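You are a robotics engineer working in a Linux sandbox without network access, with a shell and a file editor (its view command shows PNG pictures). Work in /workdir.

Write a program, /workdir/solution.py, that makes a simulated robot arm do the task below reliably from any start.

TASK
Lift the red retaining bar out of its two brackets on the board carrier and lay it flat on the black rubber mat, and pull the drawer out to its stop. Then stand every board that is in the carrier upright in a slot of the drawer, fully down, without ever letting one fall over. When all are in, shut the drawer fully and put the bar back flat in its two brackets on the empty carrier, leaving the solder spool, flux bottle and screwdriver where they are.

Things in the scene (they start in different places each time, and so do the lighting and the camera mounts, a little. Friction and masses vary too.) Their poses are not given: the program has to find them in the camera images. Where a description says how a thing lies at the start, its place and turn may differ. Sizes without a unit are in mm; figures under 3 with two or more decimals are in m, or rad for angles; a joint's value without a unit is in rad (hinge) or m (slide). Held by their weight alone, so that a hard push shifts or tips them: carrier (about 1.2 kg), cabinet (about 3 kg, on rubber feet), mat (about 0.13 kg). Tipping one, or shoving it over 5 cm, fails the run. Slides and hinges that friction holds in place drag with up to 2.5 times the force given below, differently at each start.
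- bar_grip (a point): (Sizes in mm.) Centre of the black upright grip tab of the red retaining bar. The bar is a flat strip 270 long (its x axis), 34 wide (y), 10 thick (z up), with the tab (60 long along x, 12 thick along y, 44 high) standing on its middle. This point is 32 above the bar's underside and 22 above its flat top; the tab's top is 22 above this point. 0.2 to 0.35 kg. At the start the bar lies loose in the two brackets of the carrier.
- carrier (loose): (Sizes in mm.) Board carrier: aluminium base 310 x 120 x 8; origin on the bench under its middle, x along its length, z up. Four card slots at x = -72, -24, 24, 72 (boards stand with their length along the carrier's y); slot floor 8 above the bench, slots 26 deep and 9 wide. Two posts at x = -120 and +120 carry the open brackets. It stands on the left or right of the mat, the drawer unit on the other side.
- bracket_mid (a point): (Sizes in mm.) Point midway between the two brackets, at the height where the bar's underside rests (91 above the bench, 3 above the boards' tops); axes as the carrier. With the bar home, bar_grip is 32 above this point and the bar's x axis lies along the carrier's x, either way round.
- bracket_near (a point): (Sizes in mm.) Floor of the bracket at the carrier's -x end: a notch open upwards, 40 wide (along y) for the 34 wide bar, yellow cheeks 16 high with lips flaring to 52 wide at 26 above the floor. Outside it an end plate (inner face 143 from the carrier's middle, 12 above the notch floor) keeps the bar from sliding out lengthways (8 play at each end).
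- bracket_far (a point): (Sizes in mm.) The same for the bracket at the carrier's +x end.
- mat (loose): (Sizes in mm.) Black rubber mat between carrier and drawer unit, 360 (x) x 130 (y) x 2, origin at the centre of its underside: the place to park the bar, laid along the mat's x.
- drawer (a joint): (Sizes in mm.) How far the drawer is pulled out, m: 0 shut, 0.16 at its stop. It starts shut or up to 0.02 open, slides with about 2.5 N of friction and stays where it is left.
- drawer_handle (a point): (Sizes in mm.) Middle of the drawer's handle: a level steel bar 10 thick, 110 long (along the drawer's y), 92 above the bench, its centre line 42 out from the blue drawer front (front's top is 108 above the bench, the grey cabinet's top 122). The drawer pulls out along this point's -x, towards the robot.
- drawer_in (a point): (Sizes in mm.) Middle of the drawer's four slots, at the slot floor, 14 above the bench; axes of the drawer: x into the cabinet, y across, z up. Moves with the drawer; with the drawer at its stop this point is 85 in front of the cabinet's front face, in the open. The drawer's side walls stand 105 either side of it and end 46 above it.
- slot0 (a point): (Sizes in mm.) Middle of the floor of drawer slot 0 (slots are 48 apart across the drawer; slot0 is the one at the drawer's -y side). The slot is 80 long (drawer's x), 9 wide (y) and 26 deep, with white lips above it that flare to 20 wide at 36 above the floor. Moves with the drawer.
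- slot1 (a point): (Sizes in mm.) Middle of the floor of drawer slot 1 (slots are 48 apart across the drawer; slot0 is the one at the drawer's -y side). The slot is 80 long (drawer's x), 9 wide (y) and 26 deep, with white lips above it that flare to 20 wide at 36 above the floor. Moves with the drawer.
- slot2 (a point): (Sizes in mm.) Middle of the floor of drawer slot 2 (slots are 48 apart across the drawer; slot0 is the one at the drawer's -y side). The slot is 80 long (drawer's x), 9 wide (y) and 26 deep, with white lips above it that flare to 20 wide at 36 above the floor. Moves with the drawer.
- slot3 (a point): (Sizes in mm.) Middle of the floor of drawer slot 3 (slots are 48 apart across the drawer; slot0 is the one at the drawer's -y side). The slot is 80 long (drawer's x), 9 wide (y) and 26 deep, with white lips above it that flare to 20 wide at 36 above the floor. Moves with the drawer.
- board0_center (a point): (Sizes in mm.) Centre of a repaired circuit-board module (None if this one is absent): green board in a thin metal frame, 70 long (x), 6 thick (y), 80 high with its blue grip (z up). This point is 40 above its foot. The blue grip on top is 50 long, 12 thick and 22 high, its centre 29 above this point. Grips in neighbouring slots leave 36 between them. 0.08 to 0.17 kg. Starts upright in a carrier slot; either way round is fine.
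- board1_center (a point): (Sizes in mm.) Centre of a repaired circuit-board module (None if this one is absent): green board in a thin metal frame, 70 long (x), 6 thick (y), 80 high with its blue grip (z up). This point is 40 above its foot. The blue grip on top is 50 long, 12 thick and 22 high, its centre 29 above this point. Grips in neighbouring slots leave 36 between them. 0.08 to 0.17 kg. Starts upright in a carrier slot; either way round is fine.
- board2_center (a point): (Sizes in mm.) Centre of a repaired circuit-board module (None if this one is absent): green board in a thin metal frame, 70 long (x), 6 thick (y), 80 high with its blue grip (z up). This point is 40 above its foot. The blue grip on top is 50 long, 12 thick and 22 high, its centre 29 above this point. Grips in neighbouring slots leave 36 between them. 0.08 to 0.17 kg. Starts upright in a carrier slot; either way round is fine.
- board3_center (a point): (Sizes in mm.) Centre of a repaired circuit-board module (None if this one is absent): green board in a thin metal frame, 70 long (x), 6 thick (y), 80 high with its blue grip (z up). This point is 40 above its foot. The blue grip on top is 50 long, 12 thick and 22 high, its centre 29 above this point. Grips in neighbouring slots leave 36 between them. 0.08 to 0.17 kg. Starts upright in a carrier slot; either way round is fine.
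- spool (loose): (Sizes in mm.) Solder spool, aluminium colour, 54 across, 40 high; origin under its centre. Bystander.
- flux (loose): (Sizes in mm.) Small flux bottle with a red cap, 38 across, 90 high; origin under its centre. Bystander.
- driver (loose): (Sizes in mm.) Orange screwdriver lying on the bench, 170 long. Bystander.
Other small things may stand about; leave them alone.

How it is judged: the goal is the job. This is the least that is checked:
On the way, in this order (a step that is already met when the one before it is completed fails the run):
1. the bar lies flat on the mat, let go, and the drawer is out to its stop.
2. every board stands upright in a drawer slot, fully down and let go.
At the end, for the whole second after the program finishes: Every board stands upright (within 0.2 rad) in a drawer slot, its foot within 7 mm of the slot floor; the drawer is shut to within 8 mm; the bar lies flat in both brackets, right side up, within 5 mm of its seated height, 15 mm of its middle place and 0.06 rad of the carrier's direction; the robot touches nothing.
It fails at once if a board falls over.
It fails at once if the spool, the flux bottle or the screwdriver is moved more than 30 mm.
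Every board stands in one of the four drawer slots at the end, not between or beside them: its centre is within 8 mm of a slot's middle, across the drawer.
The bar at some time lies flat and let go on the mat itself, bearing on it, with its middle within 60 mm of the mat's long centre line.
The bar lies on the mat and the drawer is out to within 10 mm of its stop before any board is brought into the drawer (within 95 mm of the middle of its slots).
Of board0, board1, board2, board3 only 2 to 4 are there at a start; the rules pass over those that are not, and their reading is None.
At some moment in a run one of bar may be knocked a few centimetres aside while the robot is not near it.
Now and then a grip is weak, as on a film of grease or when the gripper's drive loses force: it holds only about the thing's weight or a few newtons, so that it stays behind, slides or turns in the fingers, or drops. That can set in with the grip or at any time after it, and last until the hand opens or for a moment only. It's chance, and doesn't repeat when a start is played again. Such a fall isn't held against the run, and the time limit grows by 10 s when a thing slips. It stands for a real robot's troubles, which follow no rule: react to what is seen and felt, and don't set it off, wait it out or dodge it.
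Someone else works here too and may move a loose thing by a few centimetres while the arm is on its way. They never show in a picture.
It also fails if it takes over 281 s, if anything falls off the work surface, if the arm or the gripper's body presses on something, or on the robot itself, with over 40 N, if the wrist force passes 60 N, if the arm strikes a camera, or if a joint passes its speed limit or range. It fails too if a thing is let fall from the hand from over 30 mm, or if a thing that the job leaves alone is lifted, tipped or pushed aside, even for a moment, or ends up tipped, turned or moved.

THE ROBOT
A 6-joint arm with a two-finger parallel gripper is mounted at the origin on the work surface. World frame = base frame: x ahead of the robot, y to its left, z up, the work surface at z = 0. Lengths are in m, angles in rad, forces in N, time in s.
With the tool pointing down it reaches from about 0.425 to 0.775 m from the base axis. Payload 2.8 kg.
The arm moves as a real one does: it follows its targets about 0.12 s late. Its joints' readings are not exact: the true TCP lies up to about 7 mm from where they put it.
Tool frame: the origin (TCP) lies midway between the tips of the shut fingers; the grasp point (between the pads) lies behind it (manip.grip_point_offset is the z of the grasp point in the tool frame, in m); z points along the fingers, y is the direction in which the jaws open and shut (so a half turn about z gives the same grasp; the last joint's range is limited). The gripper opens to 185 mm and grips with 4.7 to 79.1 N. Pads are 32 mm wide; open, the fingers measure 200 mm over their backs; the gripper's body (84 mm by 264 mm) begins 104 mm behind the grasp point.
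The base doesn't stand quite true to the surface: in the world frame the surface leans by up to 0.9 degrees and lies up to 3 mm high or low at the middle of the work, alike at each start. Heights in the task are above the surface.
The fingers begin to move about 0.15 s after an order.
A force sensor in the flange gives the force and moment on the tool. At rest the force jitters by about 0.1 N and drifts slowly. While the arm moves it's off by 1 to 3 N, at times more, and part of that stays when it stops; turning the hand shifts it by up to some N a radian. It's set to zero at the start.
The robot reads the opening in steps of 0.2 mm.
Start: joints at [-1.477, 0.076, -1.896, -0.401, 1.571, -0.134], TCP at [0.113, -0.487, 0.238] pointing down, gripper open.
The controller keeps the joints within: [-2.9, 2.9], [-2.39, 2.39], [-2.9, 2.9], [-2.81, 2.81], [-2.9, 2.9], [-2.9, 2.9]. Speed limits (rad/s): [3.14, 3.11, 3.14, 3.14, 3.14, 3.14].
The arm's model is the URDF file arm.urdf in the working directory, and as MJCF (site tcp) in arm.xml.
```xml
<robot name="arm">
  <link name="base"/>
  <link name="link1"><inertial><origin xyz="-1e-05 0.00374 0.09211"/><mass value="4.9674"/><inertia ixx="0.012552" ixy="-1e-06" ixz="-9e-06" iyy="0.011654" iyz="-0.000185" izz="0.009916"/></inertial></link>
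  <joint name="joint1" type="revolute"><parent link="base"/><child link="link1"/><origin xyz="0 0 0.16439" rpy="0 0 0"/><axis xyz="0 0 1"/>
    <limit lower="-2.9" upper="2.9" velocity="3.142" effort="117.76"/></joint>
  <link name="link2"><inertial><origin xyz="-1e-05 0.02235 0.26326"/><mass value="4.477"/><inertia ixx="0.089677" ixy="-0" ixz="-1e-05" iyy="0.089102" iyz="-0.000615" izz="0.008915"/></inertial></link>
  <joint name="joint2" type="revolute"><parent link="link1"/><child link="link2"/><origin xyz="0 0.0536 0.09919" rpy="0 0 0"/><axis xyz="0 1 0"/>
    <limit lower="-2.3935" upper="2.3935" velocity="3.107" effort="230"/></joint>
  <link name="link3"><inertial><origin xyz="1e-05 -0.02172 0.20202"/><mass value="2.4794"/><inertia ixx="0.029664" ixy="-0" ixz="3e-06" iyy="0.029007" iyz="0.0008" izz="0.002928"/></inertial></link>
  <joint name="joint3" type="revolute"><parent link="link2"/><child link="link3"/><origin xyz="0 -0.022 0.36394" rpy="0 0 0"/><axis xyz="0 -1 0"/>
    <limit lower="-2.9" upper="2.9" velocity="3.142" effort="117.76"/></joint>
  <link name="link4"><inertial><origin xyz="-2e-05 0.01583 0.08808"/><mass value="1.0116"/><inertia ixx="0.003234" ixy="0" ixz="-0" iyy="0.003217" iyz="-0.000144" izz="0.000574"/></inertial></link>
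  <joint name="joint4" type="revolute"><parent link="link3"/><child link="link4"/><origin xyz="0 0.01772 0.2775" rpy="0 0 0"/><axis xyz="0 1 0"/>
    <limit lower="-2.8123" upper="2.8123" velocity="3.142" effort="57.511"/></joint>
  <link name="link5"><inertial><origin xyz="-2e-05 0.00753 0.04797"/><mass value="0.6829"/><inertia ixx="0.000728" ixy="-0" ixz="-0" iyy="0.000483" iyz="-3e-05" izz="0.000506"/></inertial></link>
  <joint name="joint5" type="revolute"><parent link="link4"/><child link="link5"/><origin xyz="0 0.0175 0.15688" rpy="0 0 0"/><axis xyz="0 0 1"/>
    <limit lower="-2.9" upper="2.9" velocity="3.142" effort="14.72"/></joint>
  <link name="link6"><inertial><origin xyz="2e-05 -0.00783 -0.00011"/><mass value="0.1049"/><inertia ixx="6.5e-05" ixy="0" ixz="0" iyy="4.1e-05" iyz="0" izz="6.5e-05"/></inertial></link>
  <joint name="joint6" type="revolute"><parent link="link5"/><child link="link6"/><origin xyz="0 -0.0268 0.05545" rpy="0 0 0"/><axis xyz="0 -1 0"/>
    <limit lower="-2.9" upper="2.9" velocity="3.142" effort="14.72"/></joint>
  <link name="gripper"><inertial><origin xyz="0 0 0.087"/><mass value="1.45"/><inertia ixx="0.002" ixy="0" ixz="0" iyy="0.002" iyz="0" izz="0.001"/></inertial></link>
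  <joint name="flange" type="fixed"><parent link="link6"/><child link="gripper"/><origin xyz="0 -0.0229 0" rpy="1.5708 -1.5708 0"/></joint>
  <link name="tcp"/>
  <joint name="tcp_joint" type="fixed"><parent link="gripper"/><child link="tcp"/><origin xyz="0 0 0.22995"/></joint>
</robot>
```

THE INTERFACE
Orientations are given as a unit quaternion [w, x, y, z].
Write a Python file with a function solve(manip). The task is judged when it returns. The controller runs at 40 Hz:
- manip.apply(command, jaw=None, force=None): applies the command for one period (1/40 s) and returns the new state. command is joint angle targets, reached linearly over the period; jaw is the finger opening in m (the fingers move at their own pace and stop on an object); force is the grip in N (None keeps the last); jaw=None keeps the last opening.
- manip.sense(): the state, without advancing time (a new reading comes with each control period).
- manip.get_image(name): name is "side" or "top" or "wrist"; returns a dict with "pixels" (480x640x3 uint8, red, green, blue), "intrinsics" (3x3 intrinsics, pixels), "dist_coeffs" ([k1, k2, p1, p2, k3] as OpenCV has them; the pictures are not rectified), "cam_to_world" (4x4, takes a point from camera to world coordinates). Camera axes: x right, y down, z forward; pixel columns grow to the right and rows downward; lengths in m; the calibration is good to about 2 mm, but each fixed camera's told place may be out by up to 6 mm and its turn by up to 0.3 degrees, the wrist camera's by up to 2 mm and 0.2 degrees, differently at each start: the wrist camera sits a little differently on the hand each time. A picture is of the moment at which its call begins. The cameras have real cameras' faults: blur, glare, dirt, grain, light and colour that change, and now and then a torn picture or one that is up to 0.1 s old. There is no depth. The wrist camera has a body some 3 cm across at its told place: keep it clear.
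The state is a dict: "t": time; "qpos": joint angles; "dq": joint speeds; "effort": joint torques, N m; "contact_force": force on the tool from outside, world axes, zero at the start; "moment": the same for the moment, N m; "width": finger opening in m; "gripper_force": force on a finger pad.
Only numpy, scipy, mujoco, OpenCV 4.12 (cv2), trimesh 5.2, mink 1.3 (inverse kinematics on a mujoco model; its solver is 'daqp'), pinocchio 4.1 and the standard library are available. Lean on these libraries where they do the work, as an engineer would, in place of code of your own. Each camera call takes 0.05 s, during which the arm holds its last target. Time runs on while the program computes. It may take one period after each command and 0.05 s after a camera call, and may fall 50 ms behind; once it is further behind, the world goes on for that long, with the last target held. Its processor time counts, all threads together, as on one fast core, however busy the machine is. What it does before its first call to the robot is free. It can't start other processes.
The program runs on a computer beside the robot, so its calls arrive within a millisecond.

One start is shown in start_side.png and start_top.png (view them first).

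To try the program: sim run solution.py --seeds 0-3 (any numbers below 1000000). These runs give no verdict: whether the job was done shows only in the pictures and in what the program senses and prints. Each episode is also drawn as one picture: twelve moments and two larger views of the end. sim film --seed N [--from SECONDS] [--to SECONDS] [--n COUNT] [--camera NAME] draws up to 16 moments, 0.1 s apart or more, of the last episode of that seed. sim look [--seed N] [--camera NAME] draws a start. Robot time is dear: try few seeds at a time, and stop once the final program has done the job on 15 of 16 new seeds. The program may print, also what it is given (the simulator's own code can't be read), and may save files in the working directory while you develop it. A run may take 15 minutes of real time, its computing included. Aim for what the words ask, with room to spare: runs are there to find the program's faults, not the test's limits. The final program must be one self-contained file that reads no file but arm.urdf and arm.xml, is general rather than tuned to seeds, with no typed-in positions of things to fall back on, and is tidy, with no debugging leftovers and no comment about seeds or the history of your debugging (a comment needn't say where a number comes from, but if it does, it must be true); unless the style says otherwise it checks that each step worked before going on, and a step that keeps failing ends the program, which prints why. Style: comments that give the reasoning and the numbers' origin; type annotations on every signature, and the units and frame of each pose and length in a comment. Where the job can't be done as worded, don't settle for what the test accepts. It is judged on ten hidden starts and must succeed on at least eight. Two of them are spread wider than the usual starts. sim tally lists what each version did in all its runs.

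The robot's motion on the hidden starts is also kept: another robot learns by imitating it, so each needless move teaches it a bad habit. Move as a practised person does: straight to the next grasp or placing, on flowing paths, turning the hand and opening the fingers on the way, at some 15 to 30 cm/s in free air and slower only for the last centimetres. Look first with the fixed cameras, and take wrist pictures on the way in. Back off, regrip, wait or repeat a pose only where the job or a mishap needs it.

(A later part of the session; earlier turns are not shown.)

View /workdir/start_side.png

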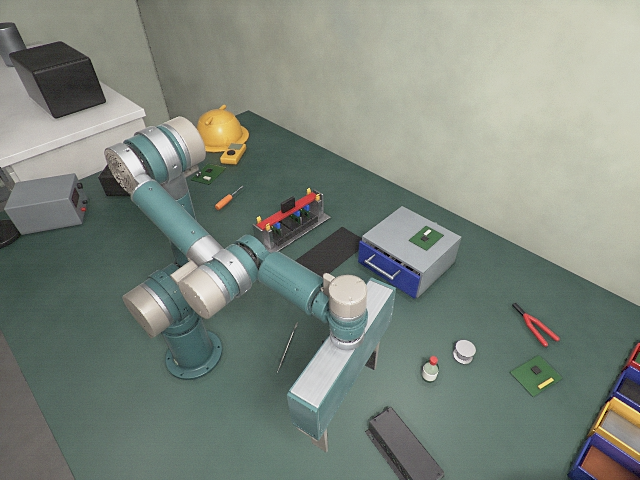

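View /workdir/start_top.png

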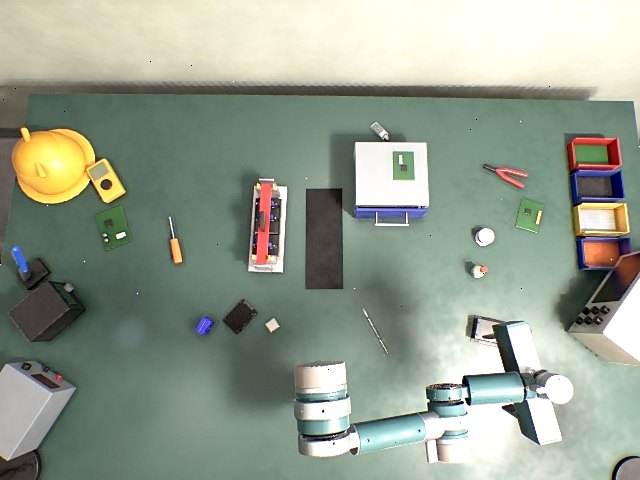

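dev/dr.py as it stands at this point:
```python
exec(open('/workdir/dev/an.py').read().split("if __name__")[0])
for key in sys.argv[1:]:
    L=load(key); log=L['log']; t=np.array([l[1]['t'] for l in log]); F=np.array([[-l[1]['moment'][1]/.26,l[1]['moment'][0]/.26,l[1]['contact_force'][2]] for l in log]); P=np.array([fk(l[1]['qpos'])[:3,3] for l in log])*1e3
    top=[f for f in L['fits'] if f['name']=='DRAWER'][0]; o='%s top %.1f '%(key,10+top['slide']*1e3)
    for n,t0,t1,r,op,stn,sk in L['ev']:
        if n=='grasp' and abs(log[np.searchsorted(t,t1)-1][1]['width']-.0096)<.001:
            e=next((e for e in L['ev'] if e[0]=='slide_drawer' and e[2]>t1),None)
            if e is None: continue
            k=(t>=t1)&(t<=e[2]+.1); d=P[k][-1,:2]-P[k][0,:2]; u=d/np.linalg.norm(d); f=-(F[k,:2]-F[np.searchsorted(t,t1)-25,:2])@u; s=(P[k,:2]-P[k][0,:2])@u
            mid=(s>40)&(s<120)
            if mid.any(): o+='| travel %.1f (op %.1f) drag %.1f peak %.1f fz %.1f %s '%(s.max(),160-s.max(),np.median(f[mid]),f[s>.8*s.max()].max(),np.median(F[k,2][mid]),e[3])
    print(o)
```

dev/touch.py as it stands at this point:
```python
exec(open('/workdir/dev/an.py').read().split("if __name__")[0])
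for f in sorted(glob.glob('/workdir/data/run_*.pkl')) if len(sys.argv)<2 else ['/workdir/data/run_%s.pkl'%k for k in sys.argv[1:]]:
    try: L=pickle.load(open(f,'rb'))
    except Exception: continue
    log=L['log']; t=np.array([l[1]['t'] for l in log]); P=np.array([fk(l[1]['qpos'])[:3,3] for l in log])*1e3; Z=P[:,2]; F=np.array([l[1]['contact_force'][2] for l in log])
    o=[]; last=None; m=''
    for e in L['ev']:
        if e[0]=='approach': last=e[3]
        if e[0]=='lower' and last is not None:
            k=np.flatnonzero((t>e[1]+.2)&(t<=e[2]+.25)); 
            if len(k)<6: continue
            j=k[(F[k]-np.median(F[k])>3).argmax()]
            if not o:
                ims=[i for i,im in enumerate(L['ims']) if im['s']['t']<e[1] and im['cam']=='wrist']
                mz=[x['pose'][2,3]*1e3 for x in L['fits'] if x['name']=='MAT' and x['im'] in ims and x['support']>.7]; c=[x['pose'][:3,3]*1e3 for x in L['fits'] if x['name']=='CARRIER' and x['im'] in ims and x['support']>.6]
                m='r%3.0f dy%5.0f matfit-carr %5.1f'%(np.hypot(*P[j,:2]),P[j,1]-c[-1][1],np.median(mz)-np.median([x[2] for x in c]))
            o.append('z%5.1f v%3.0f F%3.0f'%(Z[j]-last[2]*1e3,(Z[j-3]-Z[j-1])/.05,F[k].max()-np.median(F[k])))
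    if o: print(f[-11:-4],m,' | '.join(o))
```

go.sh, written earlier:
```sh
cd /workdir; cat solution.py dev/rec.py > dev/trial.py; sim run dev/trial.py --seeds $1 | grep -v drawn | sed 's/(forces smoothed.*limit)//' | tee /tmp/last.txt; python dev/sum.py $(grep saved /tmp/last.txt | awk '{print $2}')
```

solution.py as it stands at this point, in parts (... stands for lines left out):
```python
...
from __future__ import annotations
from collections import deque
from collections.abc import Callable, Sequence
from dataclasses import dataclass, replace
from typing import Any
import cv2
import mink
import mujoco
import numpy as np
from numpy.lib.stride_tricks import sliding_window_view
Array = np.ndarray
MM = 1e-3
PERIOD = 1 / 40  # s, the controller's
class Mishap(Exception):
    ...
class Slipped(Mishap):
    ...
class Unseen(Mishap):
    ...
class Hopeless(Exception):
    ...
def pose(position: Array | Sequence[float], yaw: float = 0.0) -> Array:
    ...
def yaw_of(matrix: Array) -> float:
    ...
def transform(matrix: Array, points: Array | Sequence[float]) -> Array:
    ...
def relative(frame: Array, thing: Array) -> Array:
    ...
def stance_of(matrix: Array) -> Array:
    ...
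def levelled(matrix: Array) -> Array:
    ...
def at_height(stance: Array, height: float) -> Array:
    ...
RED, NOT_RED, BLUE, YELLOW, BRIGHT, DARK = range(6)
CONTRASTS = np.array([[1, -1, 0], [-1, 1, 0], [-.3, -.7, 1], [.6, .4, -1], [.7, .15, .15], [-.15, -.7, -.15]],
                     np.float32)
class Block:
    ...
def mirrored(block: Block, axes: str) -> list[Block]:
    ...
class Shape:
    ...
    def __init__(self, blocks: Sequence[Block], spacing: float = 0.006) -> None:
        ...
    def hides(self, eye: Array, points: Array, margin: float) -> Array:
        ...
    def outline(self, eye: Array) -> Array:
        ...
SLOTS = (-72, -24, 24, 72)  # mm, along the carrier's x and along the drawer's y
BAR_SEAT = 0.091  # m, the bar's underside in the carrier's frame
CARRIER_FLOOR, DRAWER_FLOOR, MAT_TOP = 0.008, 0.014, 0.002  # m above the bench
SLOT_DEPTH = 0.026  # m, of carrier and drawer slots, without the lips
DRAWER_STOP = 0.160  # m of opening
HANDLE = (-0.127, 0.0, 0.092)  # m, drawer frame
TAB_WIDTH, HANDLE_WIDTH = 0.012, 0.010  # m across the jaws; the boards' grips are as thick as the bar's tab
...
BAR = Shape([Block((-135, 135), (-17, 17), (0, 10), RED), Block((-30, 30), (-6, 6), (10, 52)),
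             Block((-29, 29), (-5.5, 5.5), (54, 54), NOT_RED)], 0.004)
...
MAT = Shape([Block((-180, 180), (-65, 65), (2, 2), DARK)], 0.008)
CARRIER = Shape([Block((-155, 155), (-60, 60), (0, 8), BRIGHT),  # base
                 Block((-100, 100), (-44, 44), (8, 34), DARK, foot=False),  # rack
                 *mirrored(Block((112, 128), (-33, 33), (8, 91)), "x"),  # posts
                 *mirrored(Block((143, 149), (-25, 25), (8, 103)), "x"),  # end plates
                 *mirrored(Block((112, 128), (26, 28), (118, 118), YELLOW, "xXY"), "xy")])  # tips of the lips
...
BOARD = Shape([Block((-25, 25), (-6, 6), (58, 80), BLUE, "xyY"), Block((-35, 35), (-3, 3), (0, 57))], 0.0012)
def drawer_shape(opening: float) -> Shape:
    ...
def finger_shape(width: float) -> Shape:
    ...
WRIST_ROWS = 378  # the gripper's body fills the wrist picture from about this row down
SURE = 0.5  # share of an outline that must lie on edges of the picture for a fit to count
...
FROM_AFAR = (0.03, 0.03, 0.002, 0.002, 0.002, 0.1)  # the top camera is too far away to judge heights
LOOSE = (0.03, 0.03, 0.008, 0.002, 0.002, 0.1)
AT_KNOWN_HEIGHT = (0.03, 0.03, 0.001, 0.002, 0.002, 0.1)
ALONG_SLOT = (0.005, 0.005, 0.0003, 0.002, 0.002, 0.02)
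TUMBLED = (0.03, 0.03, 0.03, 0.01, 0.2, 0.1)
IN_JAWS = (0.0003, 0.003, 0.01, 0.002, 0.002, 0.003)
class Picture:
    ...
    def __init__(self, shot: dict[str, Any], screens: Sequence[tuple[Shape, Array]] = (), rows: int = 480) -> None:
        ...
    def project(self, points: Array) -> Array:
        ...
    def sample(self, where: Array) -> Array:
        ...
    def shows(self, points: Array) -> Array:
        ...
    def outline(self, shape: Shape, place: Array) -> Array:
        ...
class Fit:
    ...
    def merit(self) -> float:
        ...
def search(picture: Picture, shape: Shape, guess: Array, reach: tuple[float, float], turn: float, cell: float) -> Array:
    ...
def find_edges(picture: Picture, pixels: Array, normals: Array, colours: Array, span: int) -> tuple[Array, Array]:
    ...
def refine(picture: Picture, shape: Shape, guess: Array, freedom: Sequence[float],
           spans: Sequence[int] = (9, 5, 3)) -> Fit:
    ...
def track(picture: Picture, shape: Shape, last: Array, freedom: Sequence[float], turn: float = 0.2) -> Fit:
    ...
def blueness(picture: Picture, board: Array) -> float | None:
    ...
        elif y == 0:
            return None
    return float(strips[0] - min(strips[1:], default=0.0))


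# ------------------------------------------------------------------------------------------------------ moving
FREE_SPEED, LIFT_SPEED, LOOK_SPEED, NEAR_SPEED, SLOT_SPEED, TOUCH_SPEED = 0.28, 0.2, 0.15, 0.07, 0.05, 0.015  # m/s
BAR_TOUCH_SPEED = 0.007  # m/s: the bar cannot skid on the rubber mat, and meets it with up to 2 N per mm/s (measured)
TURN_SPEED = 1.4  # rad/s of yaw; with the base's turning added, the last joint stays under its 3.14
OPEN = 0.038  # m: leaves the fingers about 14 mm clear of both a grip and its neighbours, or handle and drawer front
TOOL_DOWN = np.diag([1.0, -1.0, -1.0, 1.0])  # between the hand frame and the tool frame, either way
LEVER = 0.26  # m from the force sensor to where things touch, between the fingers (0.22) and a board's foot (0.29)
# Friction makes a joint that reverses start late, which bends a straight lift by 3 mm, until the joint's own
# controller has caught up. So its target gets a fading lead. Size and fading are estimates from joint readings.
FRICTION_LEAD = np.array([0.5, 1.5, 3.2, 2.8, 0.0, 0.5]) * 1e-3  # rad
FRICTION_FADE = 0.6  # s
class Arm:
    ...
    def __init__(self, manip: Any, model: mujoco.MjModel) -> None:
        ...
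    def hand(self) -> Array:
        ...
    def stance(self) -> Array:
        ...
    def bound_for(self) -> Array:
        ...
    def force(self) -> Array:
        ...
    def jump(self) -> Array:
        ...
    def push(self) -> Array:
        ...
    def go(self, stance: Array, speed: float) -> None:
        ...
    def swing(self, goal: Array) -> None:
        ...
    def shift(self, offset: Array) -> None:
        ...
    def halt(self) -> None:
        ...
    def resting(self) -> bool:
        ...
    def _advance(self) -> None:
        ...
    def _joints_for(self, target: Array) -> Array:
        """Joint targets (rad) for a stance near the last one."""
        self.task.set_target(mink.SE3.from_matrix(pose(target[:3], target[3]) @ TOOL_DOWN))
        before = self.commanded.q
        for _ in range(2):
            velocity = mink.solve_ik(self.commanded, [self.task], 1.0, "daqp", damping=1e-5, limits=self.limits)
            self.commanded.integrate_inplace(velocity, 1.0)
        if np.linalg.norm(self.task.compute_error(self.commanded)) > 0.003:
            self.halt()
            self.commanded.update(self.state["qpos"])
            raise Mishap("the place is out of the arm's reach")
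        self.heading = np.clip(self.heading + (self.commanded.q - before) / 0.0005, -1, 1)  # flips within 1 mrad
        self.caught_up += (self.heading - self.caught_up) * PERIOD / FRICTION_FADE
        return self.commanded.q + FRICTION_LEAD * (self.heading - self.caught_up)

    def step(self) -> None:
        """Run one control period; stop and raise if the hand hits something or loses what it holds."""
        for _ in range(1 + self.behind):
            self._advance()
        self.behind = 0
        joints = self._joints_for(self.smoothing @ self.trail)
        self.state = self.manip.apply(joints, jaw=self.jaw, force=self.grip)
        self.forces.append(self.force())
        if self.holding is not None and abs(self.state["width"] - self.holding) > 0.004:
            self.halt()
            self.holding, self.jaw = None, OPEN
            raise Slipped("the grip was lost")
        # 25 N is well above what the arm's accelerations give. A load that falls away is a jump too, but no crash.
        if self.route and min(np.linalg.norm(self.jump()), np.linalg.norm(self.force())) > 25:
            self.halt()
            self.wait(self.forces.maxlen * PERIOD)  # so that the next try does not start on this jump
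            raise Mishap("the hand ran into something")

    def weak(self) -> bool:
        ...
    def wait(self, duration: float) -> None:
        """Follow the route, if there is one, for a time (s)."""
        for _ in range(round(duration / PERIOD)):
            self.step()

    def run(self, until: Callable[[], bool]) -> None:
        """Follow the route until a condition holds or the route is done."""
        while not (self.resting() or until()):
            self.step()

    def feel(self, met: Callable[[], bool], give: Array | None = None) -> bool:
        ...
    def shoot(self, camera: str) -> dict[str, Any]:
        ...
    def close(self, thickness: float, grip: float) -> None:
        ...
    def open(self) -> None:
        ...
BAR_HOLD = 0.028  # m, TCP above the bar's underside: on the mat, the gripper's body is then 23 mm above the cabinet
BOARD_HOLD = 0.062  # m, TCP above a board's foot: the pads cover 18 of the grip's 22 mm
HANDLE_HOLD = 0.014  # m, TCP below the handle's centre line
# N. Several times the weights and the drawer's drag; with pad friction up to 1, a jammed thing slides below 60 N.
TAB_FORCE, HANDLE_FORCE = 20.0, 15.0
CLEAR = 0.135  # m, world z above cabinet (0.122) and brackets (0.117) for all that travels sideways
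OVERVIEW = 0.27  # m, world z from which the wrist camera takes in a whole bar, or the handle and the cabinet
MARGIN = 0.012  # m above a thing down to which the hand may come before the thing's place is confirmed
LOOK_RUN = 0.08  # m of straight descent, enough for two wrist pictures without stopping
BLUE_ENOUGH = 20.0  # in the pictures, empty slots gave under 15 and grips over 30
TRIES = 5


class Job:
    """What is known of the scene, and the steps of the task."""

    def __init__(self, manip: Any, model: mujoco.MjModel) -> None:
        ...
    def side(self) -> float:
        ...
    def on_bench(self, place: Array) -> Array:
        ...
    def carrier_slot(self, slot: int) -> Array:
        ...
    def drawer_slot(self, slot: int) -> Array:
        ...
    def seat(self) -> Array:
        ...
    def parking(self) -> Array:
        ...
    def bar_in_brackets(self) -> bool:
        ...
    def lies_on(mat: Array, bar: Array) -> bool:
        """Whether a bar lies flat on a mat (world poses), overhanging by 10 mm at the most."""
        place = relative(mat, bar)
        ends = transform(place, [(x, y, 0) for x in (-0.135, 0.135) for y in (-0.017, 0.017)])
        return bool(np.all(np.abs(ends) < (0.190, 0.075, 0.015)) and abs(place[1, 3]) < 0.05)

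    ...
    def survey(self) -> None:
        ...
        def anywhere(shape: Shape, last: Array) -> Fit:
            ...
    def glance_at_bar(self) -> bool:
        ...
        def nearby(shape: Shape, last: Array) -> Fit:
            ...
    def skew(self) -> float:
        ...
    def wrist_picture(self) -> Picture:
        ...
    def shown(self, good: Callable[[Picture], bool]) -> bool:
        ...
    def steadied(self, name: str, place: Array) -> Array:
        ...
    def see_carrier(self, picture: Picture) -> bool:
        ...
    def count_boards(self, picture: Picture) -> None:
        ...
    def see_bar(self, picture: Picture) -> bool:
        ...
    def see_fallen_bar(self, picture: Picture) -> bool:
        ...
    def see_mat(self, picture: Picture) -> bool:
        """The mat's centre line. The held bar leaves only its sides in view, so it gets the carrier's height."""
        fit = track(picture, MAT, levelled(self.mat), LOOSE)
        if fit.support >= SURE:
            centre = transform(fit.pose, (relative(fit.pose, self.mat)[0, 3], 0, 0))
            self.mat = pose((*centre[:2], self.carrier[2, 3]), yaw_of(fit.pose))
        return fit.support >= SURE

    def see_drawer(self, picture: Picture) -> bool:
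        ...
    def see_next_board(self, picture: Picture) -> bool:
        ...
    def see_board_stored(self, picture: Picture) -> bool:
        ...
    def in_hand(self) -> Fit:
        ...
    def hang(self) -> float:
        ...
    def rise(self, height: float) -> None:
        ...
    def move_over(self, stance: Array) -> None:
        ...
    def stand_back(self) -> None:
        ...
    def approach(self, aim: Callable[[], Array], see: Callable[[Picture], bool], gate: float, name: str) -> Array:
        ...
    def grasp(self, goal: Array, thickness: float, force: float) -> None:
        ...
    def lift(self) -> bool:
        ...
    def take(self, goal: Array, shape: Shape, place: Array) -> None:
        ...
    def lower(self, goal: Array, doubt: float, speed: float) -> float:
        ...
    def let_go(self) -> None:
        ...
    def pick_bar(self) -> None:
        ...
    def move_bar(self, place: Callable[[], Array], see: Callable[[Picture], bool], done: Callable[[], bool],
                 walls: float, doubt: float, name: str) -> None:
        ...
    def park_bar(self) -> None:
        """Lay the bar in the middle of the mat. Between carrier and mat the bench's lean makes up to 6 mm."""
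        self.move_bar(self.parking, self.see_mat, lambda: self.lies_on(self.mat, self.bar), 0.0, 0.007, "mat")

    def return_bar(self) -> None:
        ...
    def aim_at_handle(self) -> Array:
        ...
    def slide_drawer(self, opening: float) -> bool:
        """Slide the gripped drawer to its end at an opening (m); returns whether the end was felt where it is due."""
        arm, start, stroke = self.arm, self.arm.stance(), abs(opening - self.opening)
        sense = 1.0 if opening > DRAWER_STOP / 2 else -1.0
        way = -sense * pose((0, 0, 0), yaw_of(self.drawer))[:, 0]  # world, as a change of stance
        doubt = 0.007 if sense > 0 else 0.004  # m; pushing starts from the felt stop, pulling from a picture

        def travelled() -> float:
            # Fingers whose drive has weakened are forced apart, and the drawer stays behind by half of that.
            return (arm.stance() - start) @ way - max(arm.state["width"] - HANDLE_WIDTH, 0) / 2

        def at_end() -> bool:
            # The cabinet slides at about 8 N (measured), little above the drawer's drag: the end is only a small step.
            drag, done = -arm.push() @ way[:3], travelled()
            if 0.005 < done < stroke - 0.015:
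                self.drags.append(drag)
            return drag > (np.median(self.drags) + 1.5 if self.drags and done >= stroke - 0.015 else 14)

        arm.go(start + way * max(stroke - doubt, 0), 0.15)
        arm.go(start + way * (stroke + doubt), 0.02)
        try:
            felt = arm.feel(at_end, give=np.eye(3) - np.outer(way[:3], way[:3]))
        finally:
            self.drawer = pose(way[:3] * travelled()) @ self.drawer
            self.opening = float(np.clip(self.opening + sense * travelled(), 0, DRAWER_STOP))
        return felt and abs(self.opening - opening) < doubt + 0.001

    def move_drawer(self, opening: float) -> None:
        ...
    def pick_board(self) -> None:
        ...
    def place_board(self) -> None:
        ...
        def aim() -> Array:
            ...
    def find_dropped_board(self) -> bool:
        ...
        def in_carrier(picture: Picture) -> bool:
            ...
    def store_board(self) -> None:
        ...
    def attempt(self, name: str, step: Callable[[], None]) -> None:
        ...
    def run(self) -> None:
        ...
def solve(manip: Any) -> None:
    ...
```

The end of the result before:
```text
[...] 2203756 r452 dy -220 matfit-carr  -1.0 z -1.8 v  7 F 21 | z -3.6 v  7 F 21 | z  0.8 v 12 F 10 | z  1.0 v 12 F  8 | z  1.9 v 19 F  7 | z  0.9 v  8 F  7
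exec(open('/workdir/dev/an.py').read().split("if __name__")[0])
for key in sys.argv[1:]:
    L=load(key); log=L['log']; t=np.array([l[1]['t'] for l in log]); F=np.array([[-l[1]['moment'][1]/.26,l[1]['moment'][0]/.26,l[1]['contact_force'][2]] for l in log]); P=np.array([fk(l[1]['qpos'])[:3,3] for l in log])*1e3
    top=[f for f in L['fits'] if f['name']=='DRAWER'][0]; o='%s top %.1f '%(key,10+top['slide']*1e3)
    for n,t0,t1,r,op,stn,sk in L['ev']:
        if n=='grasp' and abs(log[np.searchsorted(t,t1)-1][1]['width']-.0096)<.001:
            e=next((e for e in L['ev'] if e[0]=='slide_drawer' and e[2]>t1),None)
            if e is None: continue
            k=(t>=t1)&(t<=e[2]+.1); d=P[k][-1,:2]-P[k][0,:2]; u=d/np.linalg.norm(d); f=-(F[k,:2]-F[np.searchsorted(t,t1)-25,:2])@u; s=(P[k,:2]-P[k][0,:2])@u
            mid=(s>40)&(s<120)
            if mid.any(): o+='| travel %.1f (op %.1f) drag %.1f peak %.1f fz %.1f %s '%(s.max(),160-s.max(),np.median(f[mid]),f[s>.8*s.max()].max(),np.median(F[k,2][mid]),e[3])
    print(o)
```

```bash
cd /workdir && python dev/dr.py 2231985 2203756 2328383 2287247 2500485 2156924 2258530 2292584 2298027 2384824 2508469 2531794 2556982 2569072; python dev/an.py 2231985 r | grep -B4 -A2 SLIDE | cut -c1-250; python dev/an.py 2203756 r 8 27 | cut -c1-200; python dev/an.py 2203756 t 17.8 19.6 2
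```

```text
2231985 top 5.2 | travel 155.1 (op 4.9) drag 6.1 peak 10.5 fz 2.6 True | travel 159.3 (op 0.7) drag 6.1 peak 5.8 fz 1.9 False 
2203756 top -0.2 | travel 160.1 (op -0.1) drag 5.4 peak 11.3 fz 4.7 True | travel 159.2 (op 0.8) drag 5.5 peak 15.8 fz 3.1 True 
2328383 top 6.6 | travel 154.3 (op 5.7) drag 4.1 peak 8.5 fz -0.1 True | travel 160.1 (op -0.1) drag 4.4 peak 16.1 fz 2.3 True 
2287247 top 6.4 | travel 155.1 (op 4.9) drag 4.5 peak 8.6 fz 1.7 True | travel 160.7 (op -0.7) drag 4.5 peak 13.6 fz 4.2 True 
2500485 top 5.8 | travel 153.5 (op 6.5) drag 3.3 peak 8.7 fz 1.3 True | travel 159.2 (op 0.8) drag 3.1 peak 14.7 fz 1.5 True 
2156924 top 2.6 | travel 158.7 (op 1.3) drag 2.9 peak 10.1 fz 2.3 True | travel 161.3 (op -1.3) drag 3.1 peak 18.6 fz -1.4 True 
2258530 top 2.5 | travel 158.2 (op 1.8) drag 3.8 peak 9.1 fz 2.5 True | travel 161.0 (op -1.0) drag 3.8 peak 18.4 fz -2.8 True 
2292584 top 0.6 | travel 160.3 (op -0.3) drag 3.8 peak 8.3 fz -1.0 True | travel 161.0 (op -1.0) drag 3.8 peak 12.2 fz 1.2 True 
2298027 top 18.4 | travel 140.4 (op 19.6) drag 3.8 peak 9.7 fz 2.5 True | travel 160.4 (op -0.4) drag 4.0 peak 12.2 fz 1.8 True 
2384824 top 13.6 | travel 144.7 (op 15.3) drag 3.3 peak 9.0 fz 2.8 True | travel 160.8 (op -0.8) drag 3.1 peak 13.3 fz 1.3 True 
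2508469 top 8.1 | travel 156.0 (op 4.0) drag 4.9 peak 10.0 fz 2.9 True | travel 161.0 (op -1.0) drag 5.1 peak 16.4 fz 0.6 True 
2531794 top 0.6 | travel 160.7 (op -0.7) drag 6.1 peak 11.9 fz 2.3 True | travel 159.0 (op 1.0) drag 6.1 peak 21.6 fz 1.4 True 
2556982 top 3.8 | travel 160.0 (op 0.0) drag 5.0 peak 10.6 fz 4.3 True | travel 160.9 (op -0.9) drag 5.1 peak 18.5 fz 0.4 True 
2569072 top 12.9 | travel 147.8 (op 12.2) drag 4.2 peak 9.8 fz 4.8 True | travel 160.7 (op -0.7) drag 4.1 peak 14.0 fz 3.3 True 
  7.25    LOWER left 4.6
  8.00 #7 z 59 shown BAR  454.5   29.2   -1.9  0.2052 s1.00
  9.72 #8 z198 approach DRAW  564.8  300.1   -2.5 -0.0767 s0.84 sl0.6
  9.90 #9 z180 approach DRAW  564.7  301.0   -1.8 -0.0703 s0.84 sl0.5
 13.10    SLIDE opening 159.5
 13.43 #10 z 76 run BAR  457.0   34.0   -2.1  0.2032 s1.00 | MAT  453.1   33.6   -5.9  0.2010 s1.00
 16.38 #11 z173 approach CARR  520.2 -295.4   -9.1 -0.1451 s0.84 | BOAR  449.6 -283.2    0.4 -1.7113 s1.00 [95, 101, 87, 99]
--
 53.52    LOWER left 0.7
 53.85 #39 z 75 shown BOAR  416.4  384.1   13.7 -0.0777 s1.00
 55.55 #40 z199 approach DRAW  408.8  311.1    0.3 -0.0684 s0.80 sl0.0
 55.73 #41 z181 approach DRAW  409.4  311.6   -1.0 -0.0658 s0.80 sl0.0
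 58.98    SLIDE opening 0.9
 63.33 #42 z237 stand_ba BAR  511.5  -17.2   -2.2  0.2005 s1.00 | MAT  453.5   32.9   -6.3  0.1966 s0.93 | DRAW  574.6  306.5   -1.4 -0.0715 s0.95 sl0.1 | CARR  524.1 -292.3   -8.0 -0.1450 s0.94
 63.40 #43 z237 run BAR  511.4  -17.3   -2.0  0.2005 s1.00 | MAT  453.3   32.8   -6.0  0.1955 s0.95
  8.90    LOWER left -1.8
  9.70 #7 z 66 shown BAR  451.9  -43.5   -1.5  0.0428 s1.00
 11.15 #8 z196 approach DRAW  637.4 -314.6  -10.3 -0.0255 s0.84 sl0.6
 11.32 #9 z177 approach DRAW  637.3 -313.2   -7.5 -0.0290 s0.72 sl-0.2
 14.55    SLIDE opening 160.0
 14.88 #10 z 68 run BAR  392.5  -49.3   -1.6  0.0434 s0.99 | MAT  452.8  -47.3   -2.7  0.0461 s0.95
 16.65 #11 z151 approach BAR  393.4  -46.4   -2.7  0.0506 s1.00
 16.82 #12 z122 approach BAR  393.6  -46.4   -3.0  0.0469 s0.98
 18.23 #13 z 27 in_hand BAR  393.9  -46.9    3.7  0.0469 s0.95
 18.23    INHAND   -0.3   -0.1  -23.1  0.0002 s0.95
 18.73 #14 z 38 in_hand BAR  391.6  -46.4   13.5  0.0480 s0.95
 18.73    INHAND   -0.3   -0.2  -24.1  0.0012 s0.95
 20.75 #15 z268 shown BAR  392.8  -45.1   -4.2  0.0482 s1.00
 21.07 #16 z265 approach BAR  392.7  -45.1   -4.1  0.0474 s1.00
 21.25 #17 z243 approach BAR  392.6  -45.2   -4.1  0.0476 s1.00
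 23.50 #18 z 24 in_hand BAR  393.0  -46.1    3.7  0.0487 s0.95
 23.50    INHAND   -0.4   -0.1  -20.7  0.0009 s0.95
 24.00 #19 z 35 in_hand BAR  390.8  -45.5   18.1  0.0479 s0.95
 24.00    INHAND   -0.5   -0.4  -17.2  0.0004 s0.95
 25.05 #20 z166 approach MAT  450.5  -43.6   -3.9  0.0456 s1.00
 25.23 #21 z141 approach MAT  450.5  -43.7   -4.4  0.0449 s1.00
17.800 [395.1 -47.   27.4] [-1.5  0.5 -1.3] [ 0.2 -0.1 -0.3] w 38.0 f 0.0
17.850 [394.7 -46.8  26.7] [-1.2  0.4 -0.6] [ 0.2 -0.1 -0.2] w 38.0 f 0.0
17.900 [394.6 -46.8  26.5] [-1.   0.4 -0.5] [ 0.2 -0.1  0.1] w 38.0 f 0.0
17.950 [394.5 -46.8  26.7] [-1.   0.4 -0.6] [ 0.2 -0.1  0.3] w 38.0 f 0.0
18.000 [394.5 -46.8  26.7] [-0.9  0.3 -0.7] [ 0.1 -0.2  0.1] w 34.0 f 0.0
18.050 [394.3 -46.8  26.7] [-0.8  0.4 -0.7] [ 0.2 -0.1  0.2] w 26.3 f 0.0
18.100 [394.2 -46.8  26.7] [-0.7  0.4 -0.6] [ 0.2 -0.1  0.6] w 17.7 f 0.0
18.150 [394.2 -46.8  26.8] [-0.6  0.4 -0.7] [-1.4  0.3  3.7] w 11.9 f 20.0
18.200 [394.2 -46.8  26.8] [-0.6  0.3 -0.7] [-0.  -0.9  1.7] w 11.9 f 20.0
18.300 [394.2 -46.8  26.8] [-0.8  0.4 -0.6] [-2.1 -0.4  6.9] w 11.9 f 20.0
18.350 [394.2 -46.8  26.8] [-0.3  0.3  0.2] [-1.9 -0.4  7.4] w 11.9 f 20.0
18.400 [394.2 -46.8  26.7] [ 1.8 -0.4  1.9] [-2.  -0.4  7.4] w 11.9 f 20.0
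18.450 [394.1 -46.8  26.8] [ 1.7 -0.4  3.6] [ 3.7 -1.   3.3] w 11.9 f 20.0
18.500 [393.3 -46.5  26.8] [ 2.4 -0.6  6. ] [ 3.1 -0.7  0.5] w 11.9 f 20.0
18.550 [392.3 -46.2  27.4] [ 3.3 -0.9  8.5] [ 1.5 -0.2 -1.7] w 11.9 f 20.0
18.600 [391.6 -46.   29.1] [ 3.9 -1.1 10.2] [ 0.  -0.  -3.1] w 11.9 f 20.0
18.650 [391.6 -46.   32.2] [ 3.8 -1.1 10.6] [ 0.2 -0.1 -3.1] w 11.9 f 20.0
18.700 [391.9 -46.1  35.7] [ 3.4 -1.  10.5] [ 0.2 -0.  -2.2] w 11.9 f 20.0
18.800 [392.2 -46.2  43.3] [ 3.1 -1.  10.9] [ 0.  -0.  -1.8] w 11.9 f 20.0
18.850 [392.6 -46.3  47. ] [ 2.7 -0.9 12.7] [ 0.4  0.1 -2.2] w 11.9 f 20.0
18.900 [391.8 -46.1  50.4] [ 3.4 -1.1 16.4] [ 0.3 -0.3 -2.4] w 11.7 f 20.0
18.950 [391.3 -45.9  55.3] [ 3.8 -1.2 20.1] [ 0.2  0.1 -1.3] w 6.0 f 0.0
19.000 [391.9 -46.1  62. ] [-1.9  0.5 -7.6] [-1.3  0.3 -3.6] w 2.0 f 0.0
19.050 [397.1 -47.6  67.4] [ -7.    1.9 -13. ] [ 1.  -0.6  6.5] w 0.8 f 0.0
19.100 [396.2 -47.3  63.8] [-6.   1.7 -9.3] [ 0.5 -0.2  1.8] w 0.4 f 0.0
19.150 [392.2 -46.1  57.9] [-1.9  0.5 -3.4] [-0.2 -0.1 -1.6] w 4.6 f 0.0
19.200 [389.9 -45.5  54.8] [ 0.4 -0.2 -0.2] [-0.  -0.  -1.6] w 12.1 f 0.0
19.250 [389.8 -45.4  54.1] [ 0.7 -0.3  0.5] [ 0.  -0.1 -0.4] w 20.9 f 0.0
19.300 [390.3 -45.6  54.5] [ 0.3 -0.2  0.2] [ 0.3 -0.1  0.6] w 29.9 f 0.0
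19.350 [390.5 -45.6  54.6] [-0.2 -0.   0.3] [ 0.3 -0.2  0.4] w 35.2 f 0.0
19.400 [390.5 -45.6  54.6] [ 2.5 -0.8  2.8] [ 0.2 -0.1  0.3] w 37.0 f 0.0
19.450 [390.5 -45.6  54.8] [ 2.4 -0.8  5.2] [ 0.5 -0.2  0.6] w 37.6 f 0.0
19.500 [389.6 -45.4  55. ] [ 3.1 -1.  10. ] [ 0.2 -0.1 -0.5] w 37.8 f 0.0
19.550 [388.7 -45.1  56.5] [ 3.9 -1.2 15.7] [ 0.2 -0.1 -1. ] w 38.0 f 0.0
19.600 [388.2 -45.   60.3] [ 4.2 -1.3 21. ] [ 0.3 -0.1 -1.4] w 38.0 f 0.0
```

```bash
cd /workdir && python dev/an.py 2203756 i 13 14 19; python dev/an.py 2231985 t 58.2 59.2 1
```

View /tmp/m.png

```text
58.200 [388.5 312.4  77.6] [21.9 -2.5  2.2] [-6.3 -1.8  2.3] w 9.6 f 15.0
58.225 [392.2 312.1  77.5] [21.9 -2.5  2.2] [-6.3 -2.   1.9] w 9.6 f 15.0
58.250 [395.9 311.9  77.5] [21.9 -2.5  2.2] [-6.2 -2.1  1.6] w 9.6 f 15.0
58.275 [399.7 311.7  77.5] [21.8 -2.5  2.3] [-6.4 -2.3  1.7] w 9.6 f 15.0
58.300 [403.4 311.4  77.5] [21.5 -2.5  2.3] [-6.3 -2.3  2.1] w 9.6 f 15.0
58.325 [407.1 311.2  77.5] [21.  -2.5  2.3] [-6.3 -2.4  1.4] w 9.6 f 15.0
58.350 [410.8 311.   77.4] [20.3 -2.4  2.3] [-6.1 -2.7  0.9] w 9.6 f 15.0
58.375 [414.4 310.7  77.4] [19.3 -2.4  2.3] [-6.  -2.6  0.9] w 9.6 f 15.0
58.400 [417.9 310.5  77.4] [18.  -2.3  2.3] [-5.7 -2.8  0.6] w 9.6 f 15.0
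58.425 [421.2 310.3  77.4] [16.5 -2.2  2.4] [-5.5 -2.8  1.7] w 9.6 f 15.0
58.450 [424.2 310.1  77.4] [14.8 -2.1  2.4] [-5.3 -2.8  1.2] w 9.6 f 15.0
58.475 [427.  309.9  77.4] [13.1 -2.   2.4] [-5.1 -2.8  0.9] w 9.6 f 15.0
58.500 [429.4 309.8  77.4] [11.5 -1.9  2.4] [-5.  -2.8  0.6] w 9.6 f 15.0
58.525 [431.5 309.6  77.4] [10.1 -1.8  2.4] [-4.8 -2.6  1.1] w 9.6 f 15.0
58.550 [433.2 309.5  77.3] [ 8.9 -1.7  2.4] [-4.9 -2.5  1. ] w 9.6 f 15.0
58.575 [434.6 309.5  77.3] [ 8.  -1.7  2.4] [-5.  -2.5  0.8] w 9.6 f 15.0
58.600 [435.7 309.4  77.3] [ 7.4 -1.7  2.4] [-5.1 -2.3  1.1] w 9.6 f 15.0
58.625 [436.6 309.3  77.3] [ 7.1 -1.6  2.4] [-5.3 -2.4  0.9] w 9.6 f 15.0
58.650 [437.2 309.3  77.3] [ 6.9 -1.6  2.4] [-5.5 -2.4  1.1] w 9.6 f 15.0
58.675 [437.8 309.2  77.3] [ 6.8 -1.6  2.4] [-5.6 -2.4  1.3] w 9.6 f 15.0
58.700 [438.3 309.2  77.3] [ 6.7 -1.6  2.4] [-5.8 -2.5  1.2] w 9.6 f 15.0
58.725 [438.8 309.2  77.3] [ 6.7 -1.6  2.4] [-5.9 -2.5  1.4] w 9.6 f 15.0
58.750 [439.2 309.2  77.3] [ 6.6 -1.6  2.4] [-5.8 -2.6  1.6] w 9.6 f 15.0
58.775 [439.6 309.1  77.3] [ 6.5 -1.6  2.4] [-5.8 -2.7  1.6] w 9.6 f 15.0
58.800 [440.1 309.1  77.3] [ 6.3 -1.6  2.4] [-5.8 -2.8  1.4] w 9.6 f 15.0
58.825 [440.5 309.1  77.3] [ 6.1 -1.6  2.4] [-5.8 -2.9  1.5] w 9.6 f 15.0
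58.850 [440.9 309.1  77.3] [ 5.9 -1.6  2.4] [-5.8 -2.9  1.4] w 9.6 f 15.0
58.875 [441.2 309.   77.3] [ 5.6 -1.6  2.4] [-5.8 -2.9  1.4] w 9.6 f 15.0
58.900 [441.5 309.   77.3] [ 5.4 -1.6  2.4] [-5.7 -3.   1.1] w 9.6 f 15.0
58.925 [441.7 309.   77.3] [ 5.2 -1.5  2.4] [-5.7 -2.9  1.2] w 9.6 f 15.0
58.950 [441.9 309.   77.3] [ 5.  -1.5  2.4] [-5.6 -3.   1.3] w 9.6 f 15.0
58.975 [442.  309.   77.3] [ 4.9 -1.5  2.4] [-5.8 -3.   1.3] w 9.6 f 15.0
59.000 [442.1 309.   77.3] [ 4.8 -1.5  2.4] [-5.7 -3.   1.6] w 9.6 f 15.0
59.025 [442.2 309.   77.3] [ 4.7 -1.5  2.4] [-5.7 -2.9  1.5] w 9.6 f 15.0
59.050 [442.2 309.   77.3] [ 4.7 -1.5  2.4] [-5.8 -2.9  1.5] w 9.6 f 15.0
59.075 [442.2 309.   77.3] [ 4.7 -1.5  2.4] [-5.9 -3.   1.7] w 9.6 f 15.0
59.100 [442.2 309.   77.3] [ 4.7 -1.5  2.4] [-5.8 -3.   1.6] w 9.6 f 15.0
59.125 [442.2 309.   77.3] [ 4.7 -1.5  2.4] [-5.7 -2.9  1.5] w 9.6 f 15.0
59.150 [442.4 309.   77.4] [ 4.5 -1.6  2.3] [ 0.1  0.  -0.5] w 11.1 f 0.0
59.175 [442.6 309.1  77.6] [ 4.3 -1.7  2.1] [-0.1  0.1 -0.1] w 13.7 f 0.0
59.200 [442.9 309.3  77.8] [ 4.  -1.8  1.9] [-0.2 -0.  -0.2] w 17.3 f 0.0
```

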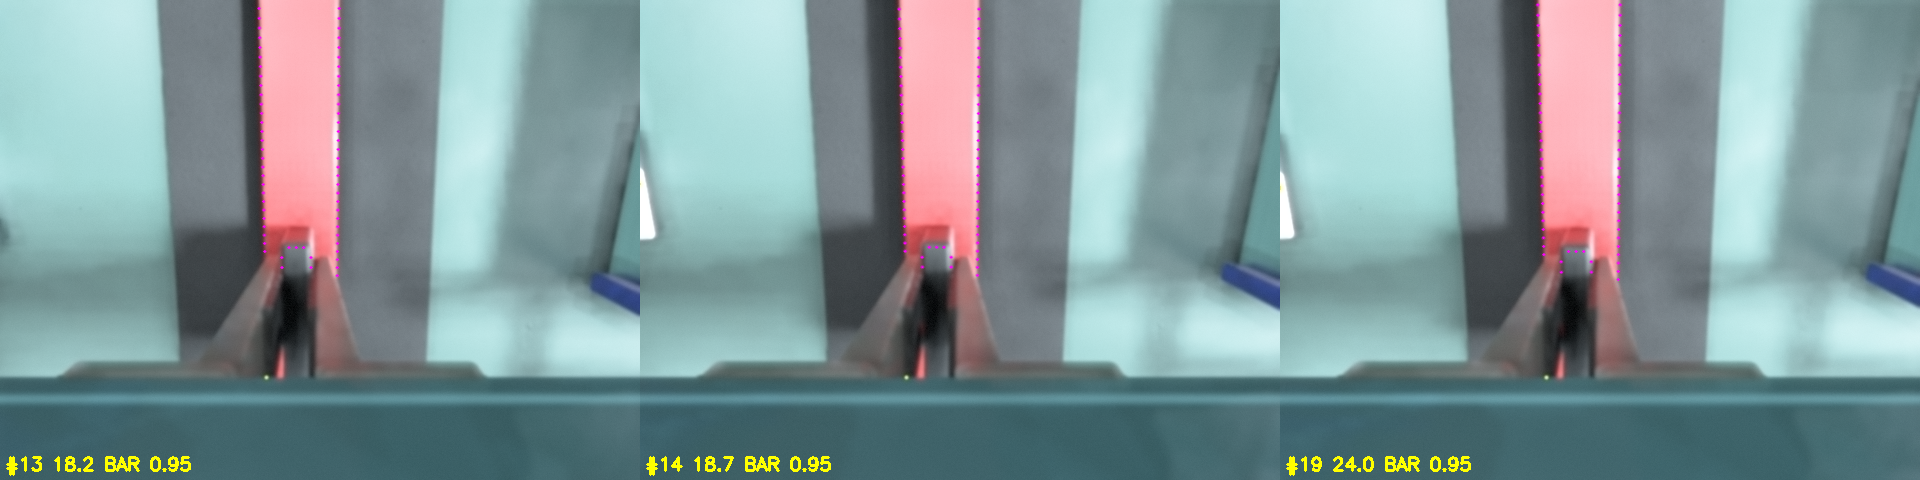

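```bash
cd /workdir && python - <<'E'
s=open('solution.py').read()
def rep(a,b,n=1):
    global s
    assert s.count(a)==n,(a,s.count(a)); s=s.replace(a,b)
rep('''"""Run one control period; stop and raise if the hand hits something or loses what it holds."""''','''"""Run one control period; stop and raise if the hand loses what it holds."""''')
rep('''            raise Slipped("the grip was lost")
        # 25 N''','''            raise Slipped("the grip was lost")

    def guard(self) -> None:
        """Stop and raise if the moving hand has hit something."""
        # 25 N''')
rep('''        for _ in range(round(duration / PERIOD)):
            self.step()
''','''        for _ in range(round(duration / PERIOD)):
            self.step()
            self.guard()
''')
rep('''        while not (self.resting() or until()):
            self.step()
''','''        while not (self.resting() or until()):
            self.step()
            self.guard()
''')
rep('''                self.halt()
                return True
''','''                self.halt()
                return True
            self.guard()
''')
rep("meets it with up to 2 N per mm/s (measured)","meets it with 1 to 3 N per mm/s (measured)")
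# mat height
rep('''"""The mat's centre line. The held bar leaves only its sides in view, so it gets the carrier's height."""''','''"""The mat's centre line; the held bar leaves only its sides in view."""''')
rep('''            self.mat = pose((*centre[:2], self.carrier[2, 3]), yaw_of(fit.pose))
''','''            # Two edges give its height no better than the carrier's height on the leaning bench does: take the mean.
            self.mat = pose((*centre[:2], (centre[2] + self.carrier[2, 3]) / 2), yaw_of(fit.pose))
''')
rep('''"""Lay the bar in the middle of the mat. Between carrier and mat the bench's lean makes up to 6 mm."""''','''"""Lay the bar in the middle of the mat, whose height is less sure than that of the other places."""''')
rep('0.0, 0.007, "mat")','0.0, 0.006, "mat")')
rep('''"""Whether a bar lies flat on a mat (world poses), overhanging by 10 mm at the most."""''','''"""Whether a bar lies flat on a mat (world poses), overhanging an end by under 30 mm and a side by under 10."""''')
rep("(0.190, 0.075, 0.015)","(0.210, 0.075, 0.015)")
# drawer
rep('''        arm.go(start + way * (stroke + doubt), 0.02)
        try:
            felt = arm.feel(at_end, give=np.eye(3) - np.outer(way[:3], way[:3]))
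''','''        arm.go(start + way * (stroke + doubt + 0.01), 0.02)  # the drag holds the arm some 5 mm behind its target
        try:
            stopped = arm.feel(lambda: at_end() or travelled() > stroke + doubt,
                               give=np.eye(3) - np.outer(way[:3], way[:3]))
''')
rep("        return felt and abs(self.opening - opening) < doubt + 0.001","        return stopped and abs(travelled() - stroke) < doubt")
open('solution.py','w').write(s)
E
awk 'length>120{print FILENAME": "FNR}' solution.py; bash dev/go.sh 110,112; K=$(grep saved /tmp/last.txt | awk '{print $2}'); python dev/touch.py $K; python dev/dr.py $K
```

```text
seed 110: ran (52.61 s, 0.16 s of it while the program computed)
  peaks : {'wrist_N': 23.5, 'joint_speed': 0.58}; upsets: ['bar knocked at 40.9 s']
  printed:
    Done: 2 boards stored, drawer shut, bar back in its brackets.
    saved 2328383
seed 112: ran (69.37 s, 0.24 s of it while the program computed)
  peaks : {'wrist_N': 18.06, 'joint_speed': 0.61}; upsets: ['bar knocked at 33.0 s']
  printed:
    Done: 4 boards stored, drawer shut, bar back in its brackets.
    saved 2231985
2 run
2328383 L-2.5 lat0.2 e5.9 fz22 | L0.0 lat0.2 e0.6 fz10 | L2.6 lat0.1 e2.0 fz10 | L0.7 lat0.2 e0.5 fz7 skew 0.1
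    minsup {'BAR': 0.77, 'BOARD': 0.89, 'CARRIER': 0.56, 'DRAWER': 0.63, 'MAT': 0.75} blue 2.0 52.0 looks [3, 2, 2, 2, 3, 2, 2, 2, 2, 2]
2231985 L1.4 lat0.2 e3.8 fz15 | L-7.9 lat0.7 e1.6 fz4 | L-1.1 lat0.1 e2.2 fz10 | L0.1 lat0.1 e2.0 fz10 | L0.6 lat0.1 e2.1 fz7 | L1.9 lat0.2 e1.1 fz8 skew -0.4
    minsup {'BAR': 0.97, 'BOARD': 0.94, 'CARRIER': 0.7, 'DRAWER': 0.78, 'MAT': 0.9} blue 2.0 30.0 looks [2, 2, 2, 2, 2, 2, 2, 2, 2, 2, 2, 2, 2, 2]
2328383 r478 dy -387 matfit-carr  -3.2 z -2.5 v  5 F 22 | z  0.0 v 12 F 10 | z  2.6 v 25 F  8 | z  0.7 v  3 F  7
2231985 r454 dy  325 matfit-carr   6.4 z  1.4 v  7 F 15 | z -1.2 v 14 F  3 | z -1.1 v 14 F 10 | z  0.1 v 12 F  9 | z  0.6 v 12 F  7 | z  1.9 v  4 F  6
2328383 top 6.6 | travel 154.1 (op 5.9) drag 4.2 peak 7.7 fz 0.3 True | travel 160.1 (op -0.1) drag 4.3 peak 16.5 fz 1.8 True 
2231985 top 5.2 | travel 154.8 (op 5.2) drag 6.2 peak 9.6 fz 2.7 True | travel 160.6 (op -0.6) drag 6.1 peak 16.1 fz 1.1 True
```

```bash
cd /workdir && sed -i 's/in the pictures, empty slots gave under 15 and grips over 30/in the pictures, empty slots gave up to about 13 and grips about 30 or more/' solution.py && awk 'length>120{print FILENAME": "FNR}' solution.py; diff dev/sol_before_nudge.py solution.py | grep '^>' ; md5sum solution.py; sim run solution.py --seeds 200-205 | sed 's/(forces smoothed.*limit)//' | tee dev/finalA.txt
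```

```text
> BAR_TOUCH_SPEED = 0.007  # m/s: the bar cannot skid on the rubber mat, and meets it with 1 to 3 N per mm/s (measured)
> # controller has caught up. So its target gets a fading lead. Size and fading are estimates from joint readings.
>         """Run one control period; stop and raise if the hand loses what it holds."""
> 
>     def guard(self) -> None:
>         """Stop and raise if the moving hand has hit something."""
>         # 25 N is well above what the arm's accelerations give. A load that falls away is a jump too, but no crash.
>         if self.route and min(np.linalg.norm(self.jump()), np.linalg.norm(self.force())) > 25:
>             self.wait(self.forces.maxlen * PERIOD)  # so that the next try does not start on this jump
>             self.guard()
>             self.guard()
>             self.guard()
> # N. Several times the weights and the drawer's drag; with pad friction up to 1, a jammed thing slides below 60 N.
> TAB_FORCE, HANDLE_FORCE = 20.0, 15.0
> BLUE_ENOUGH = 20.0  # in the pictures, empty slots gave up to about 13 and grips about 30 or more
>         """Whether a bar lies flat on a mat (world poses), overhanging an end by under 30 mm and a side by under 10."""
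>         return bool(np.all(np.abs(ends) < (0.210, 0.075, 0.015)) and abs(place[1, 3]) < 0.05)
>         """The mat's centre line; the held bar leaves only its sides in view."""
>             # Two edges give its height no better than the carrier's height on the leaning bench does: take the mean.
>             self.mat = pose((*centre[:2], (centre[2] + self.carrier[2, 3]) / 2), yaw_of(fit.pose))
>     def take(self, goal: Array, shape: Shape, place: Array) -> None:
>         """Grip the bar or a board, which is at a world pose, from a stance and lift it. A poor grip is renewed."""
>             self.grasp(goal, TAB_WIDTH, TAB_FORCE)
>     def lower(self, goal: Array, doubt: float, speed: float) -> float:
>         """Lower the held thing until it bears; returns how far (m) the hand then is above the goal.
> 
>         It is expected to bear at that stance within a doubt (m), which is crossed at the given speed (m/s).
>         """
>         arm, aim = self.arm, goal.copy()
>         for _ in range(3):
>                 arm.go(at_height(aim, goal[2] + doubt), SLOT_SPEED)
>             arm.go(at_height(aim, goal[2] - 2 * doubt), speed)
>             arm.wait(0.25)  # the arm recoils from the stop, so the force is averaged over the last 0.2 s
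>             along, across, _ = (np.mean(list(arm.forces)[-8:], axis=0) - arm.tare) @ axes
>                 aim[:3] += axes @ (0, np.sign(across) * 0.0025, 0)
>                 aim[:3] += axes @ (-np.sign(along) * 0.004, 0, 0)
>             arm.go(at_height(aim, goal[2] + left + 0.005), SLOT_SPEED)
>         self.take(goal, BAR, self.bar)
>         left = self.lower(goal, doubt, BAR_TOUCH_SPEED)
>             arm.go(at_height(arm.bound_for(), goal[2]), BAR_TOUCH_SPEED)
>         """Lay the bar in the middle of the mat, whose height is less sure than that of the other places."""
>         self.move_bar(self.parking, self.see_mat, lambda: self.lies_on(self.mat, self.bar), 0.0, 0.006, "mat")
>             # The cabinet slides at about 8 N (measured), little above the drawer's drag: the end is only a small step.
>         arm.go(start + way * (stroke + doubt + 0.01), 0.02)  # the drag holds the arm some 5 mm behind its target
>             stopped = arm.feel(lambda: at_end() or travelled() > stroke + doubt,
>                                give=np.eye(3) - np.outer(way[:3], way[:3]))
>         return stopped and abs(travelled() - stroke) < doubt
>         self.take(goal, BOARD, self.board)
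>         left = self.lower(self.approach(aim, self.see_drawer, 0.037 + MARGIN, "drawer's slots"), 0.004, TOUCH_SPEED)
5f29624cade2cec941c96ec0edb28979  solution.py
seed 200: ran (57.96 s, 0.08 s of it while the program computed)
  peaks : {'wrist_N': 15.59, 'joint_speed': 0.61}
  printed:
    At 17.5 s the grip is weak; gripping anew.
    Done: 3 boards stored, drawer shut, bar back in its brackets.
seed 201: ran (66.01 s, 0.06 s of it while the program computed)
  peaks : {'wrist_N': 24.38, 'joint_speed': 0.48}; upsets: ['bar knocked at 42.3 s']
  printed:
    At 26.1 s the grip is weak; gripping anew.
    Done: 4 boards stored, drawer shut, bar back in its brackets.
seed 202: ran (48.06 s, 0.13 s of it while the program computed)
  peaks : {'wrist_N': 14.4, 'joint_speed': 0.49}; upsets: ['bar knocked at 21.2 s']
  printed:
    At 26.9 s the grip is weak; gripping anew.
    Done: 2 boards stored, drawer shut, bar back in its brackets.
seed 203: ran (49.66 s, 0.16 s of it while the program computed)
  peaks : {'wrist_N': 14.75, 'joint_speed': 0.5}; upsets: ['mat was moved 23 mm at 5.6 s', 'bar knocked at 25.6 s']
  printed:
    Done: 2 boards stored, drawer shut, bar back in its brackets.
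seed 204: ran (69.98 s, 0.07 s of it while the program computed)
  peaks : {'wrist_N': 23.04, 'joint_speed': 0.51}; upsets: ['bar knocked at 54.8 s']
  printed:
    At 27.6 s the grip is weak; gripping anew.
    Done: 4 boards stored, drawer shut, bar back in its brackets.
seed 205: ran (61.78 s)
  peaks : {'wrist_N': 17.96, 'joint_speed': 0.57}; upsets: ['mat was moved 21 mm at 2.9 s', 'bar knocked at 48.5 s']
  printed:
    Done: 4 boards stored, drawer shut, bar back in its brackets.
seed 200 drawn, picture: /workdir/pics/film_78_200.png
seed 201 drawn, picture: /workdir/pics/film_78_201.png
seed 202 drawn, picture: /workdir/pics/film_78_202.png
seed 203 drawn, picture: /workdir/pics/film_78_203.png
seed 204 drawn, picture: /workdir/pics/film_78_204.png
seed 205 drawn, picture: /workdir/pics/film_78_205.png
6 run
```

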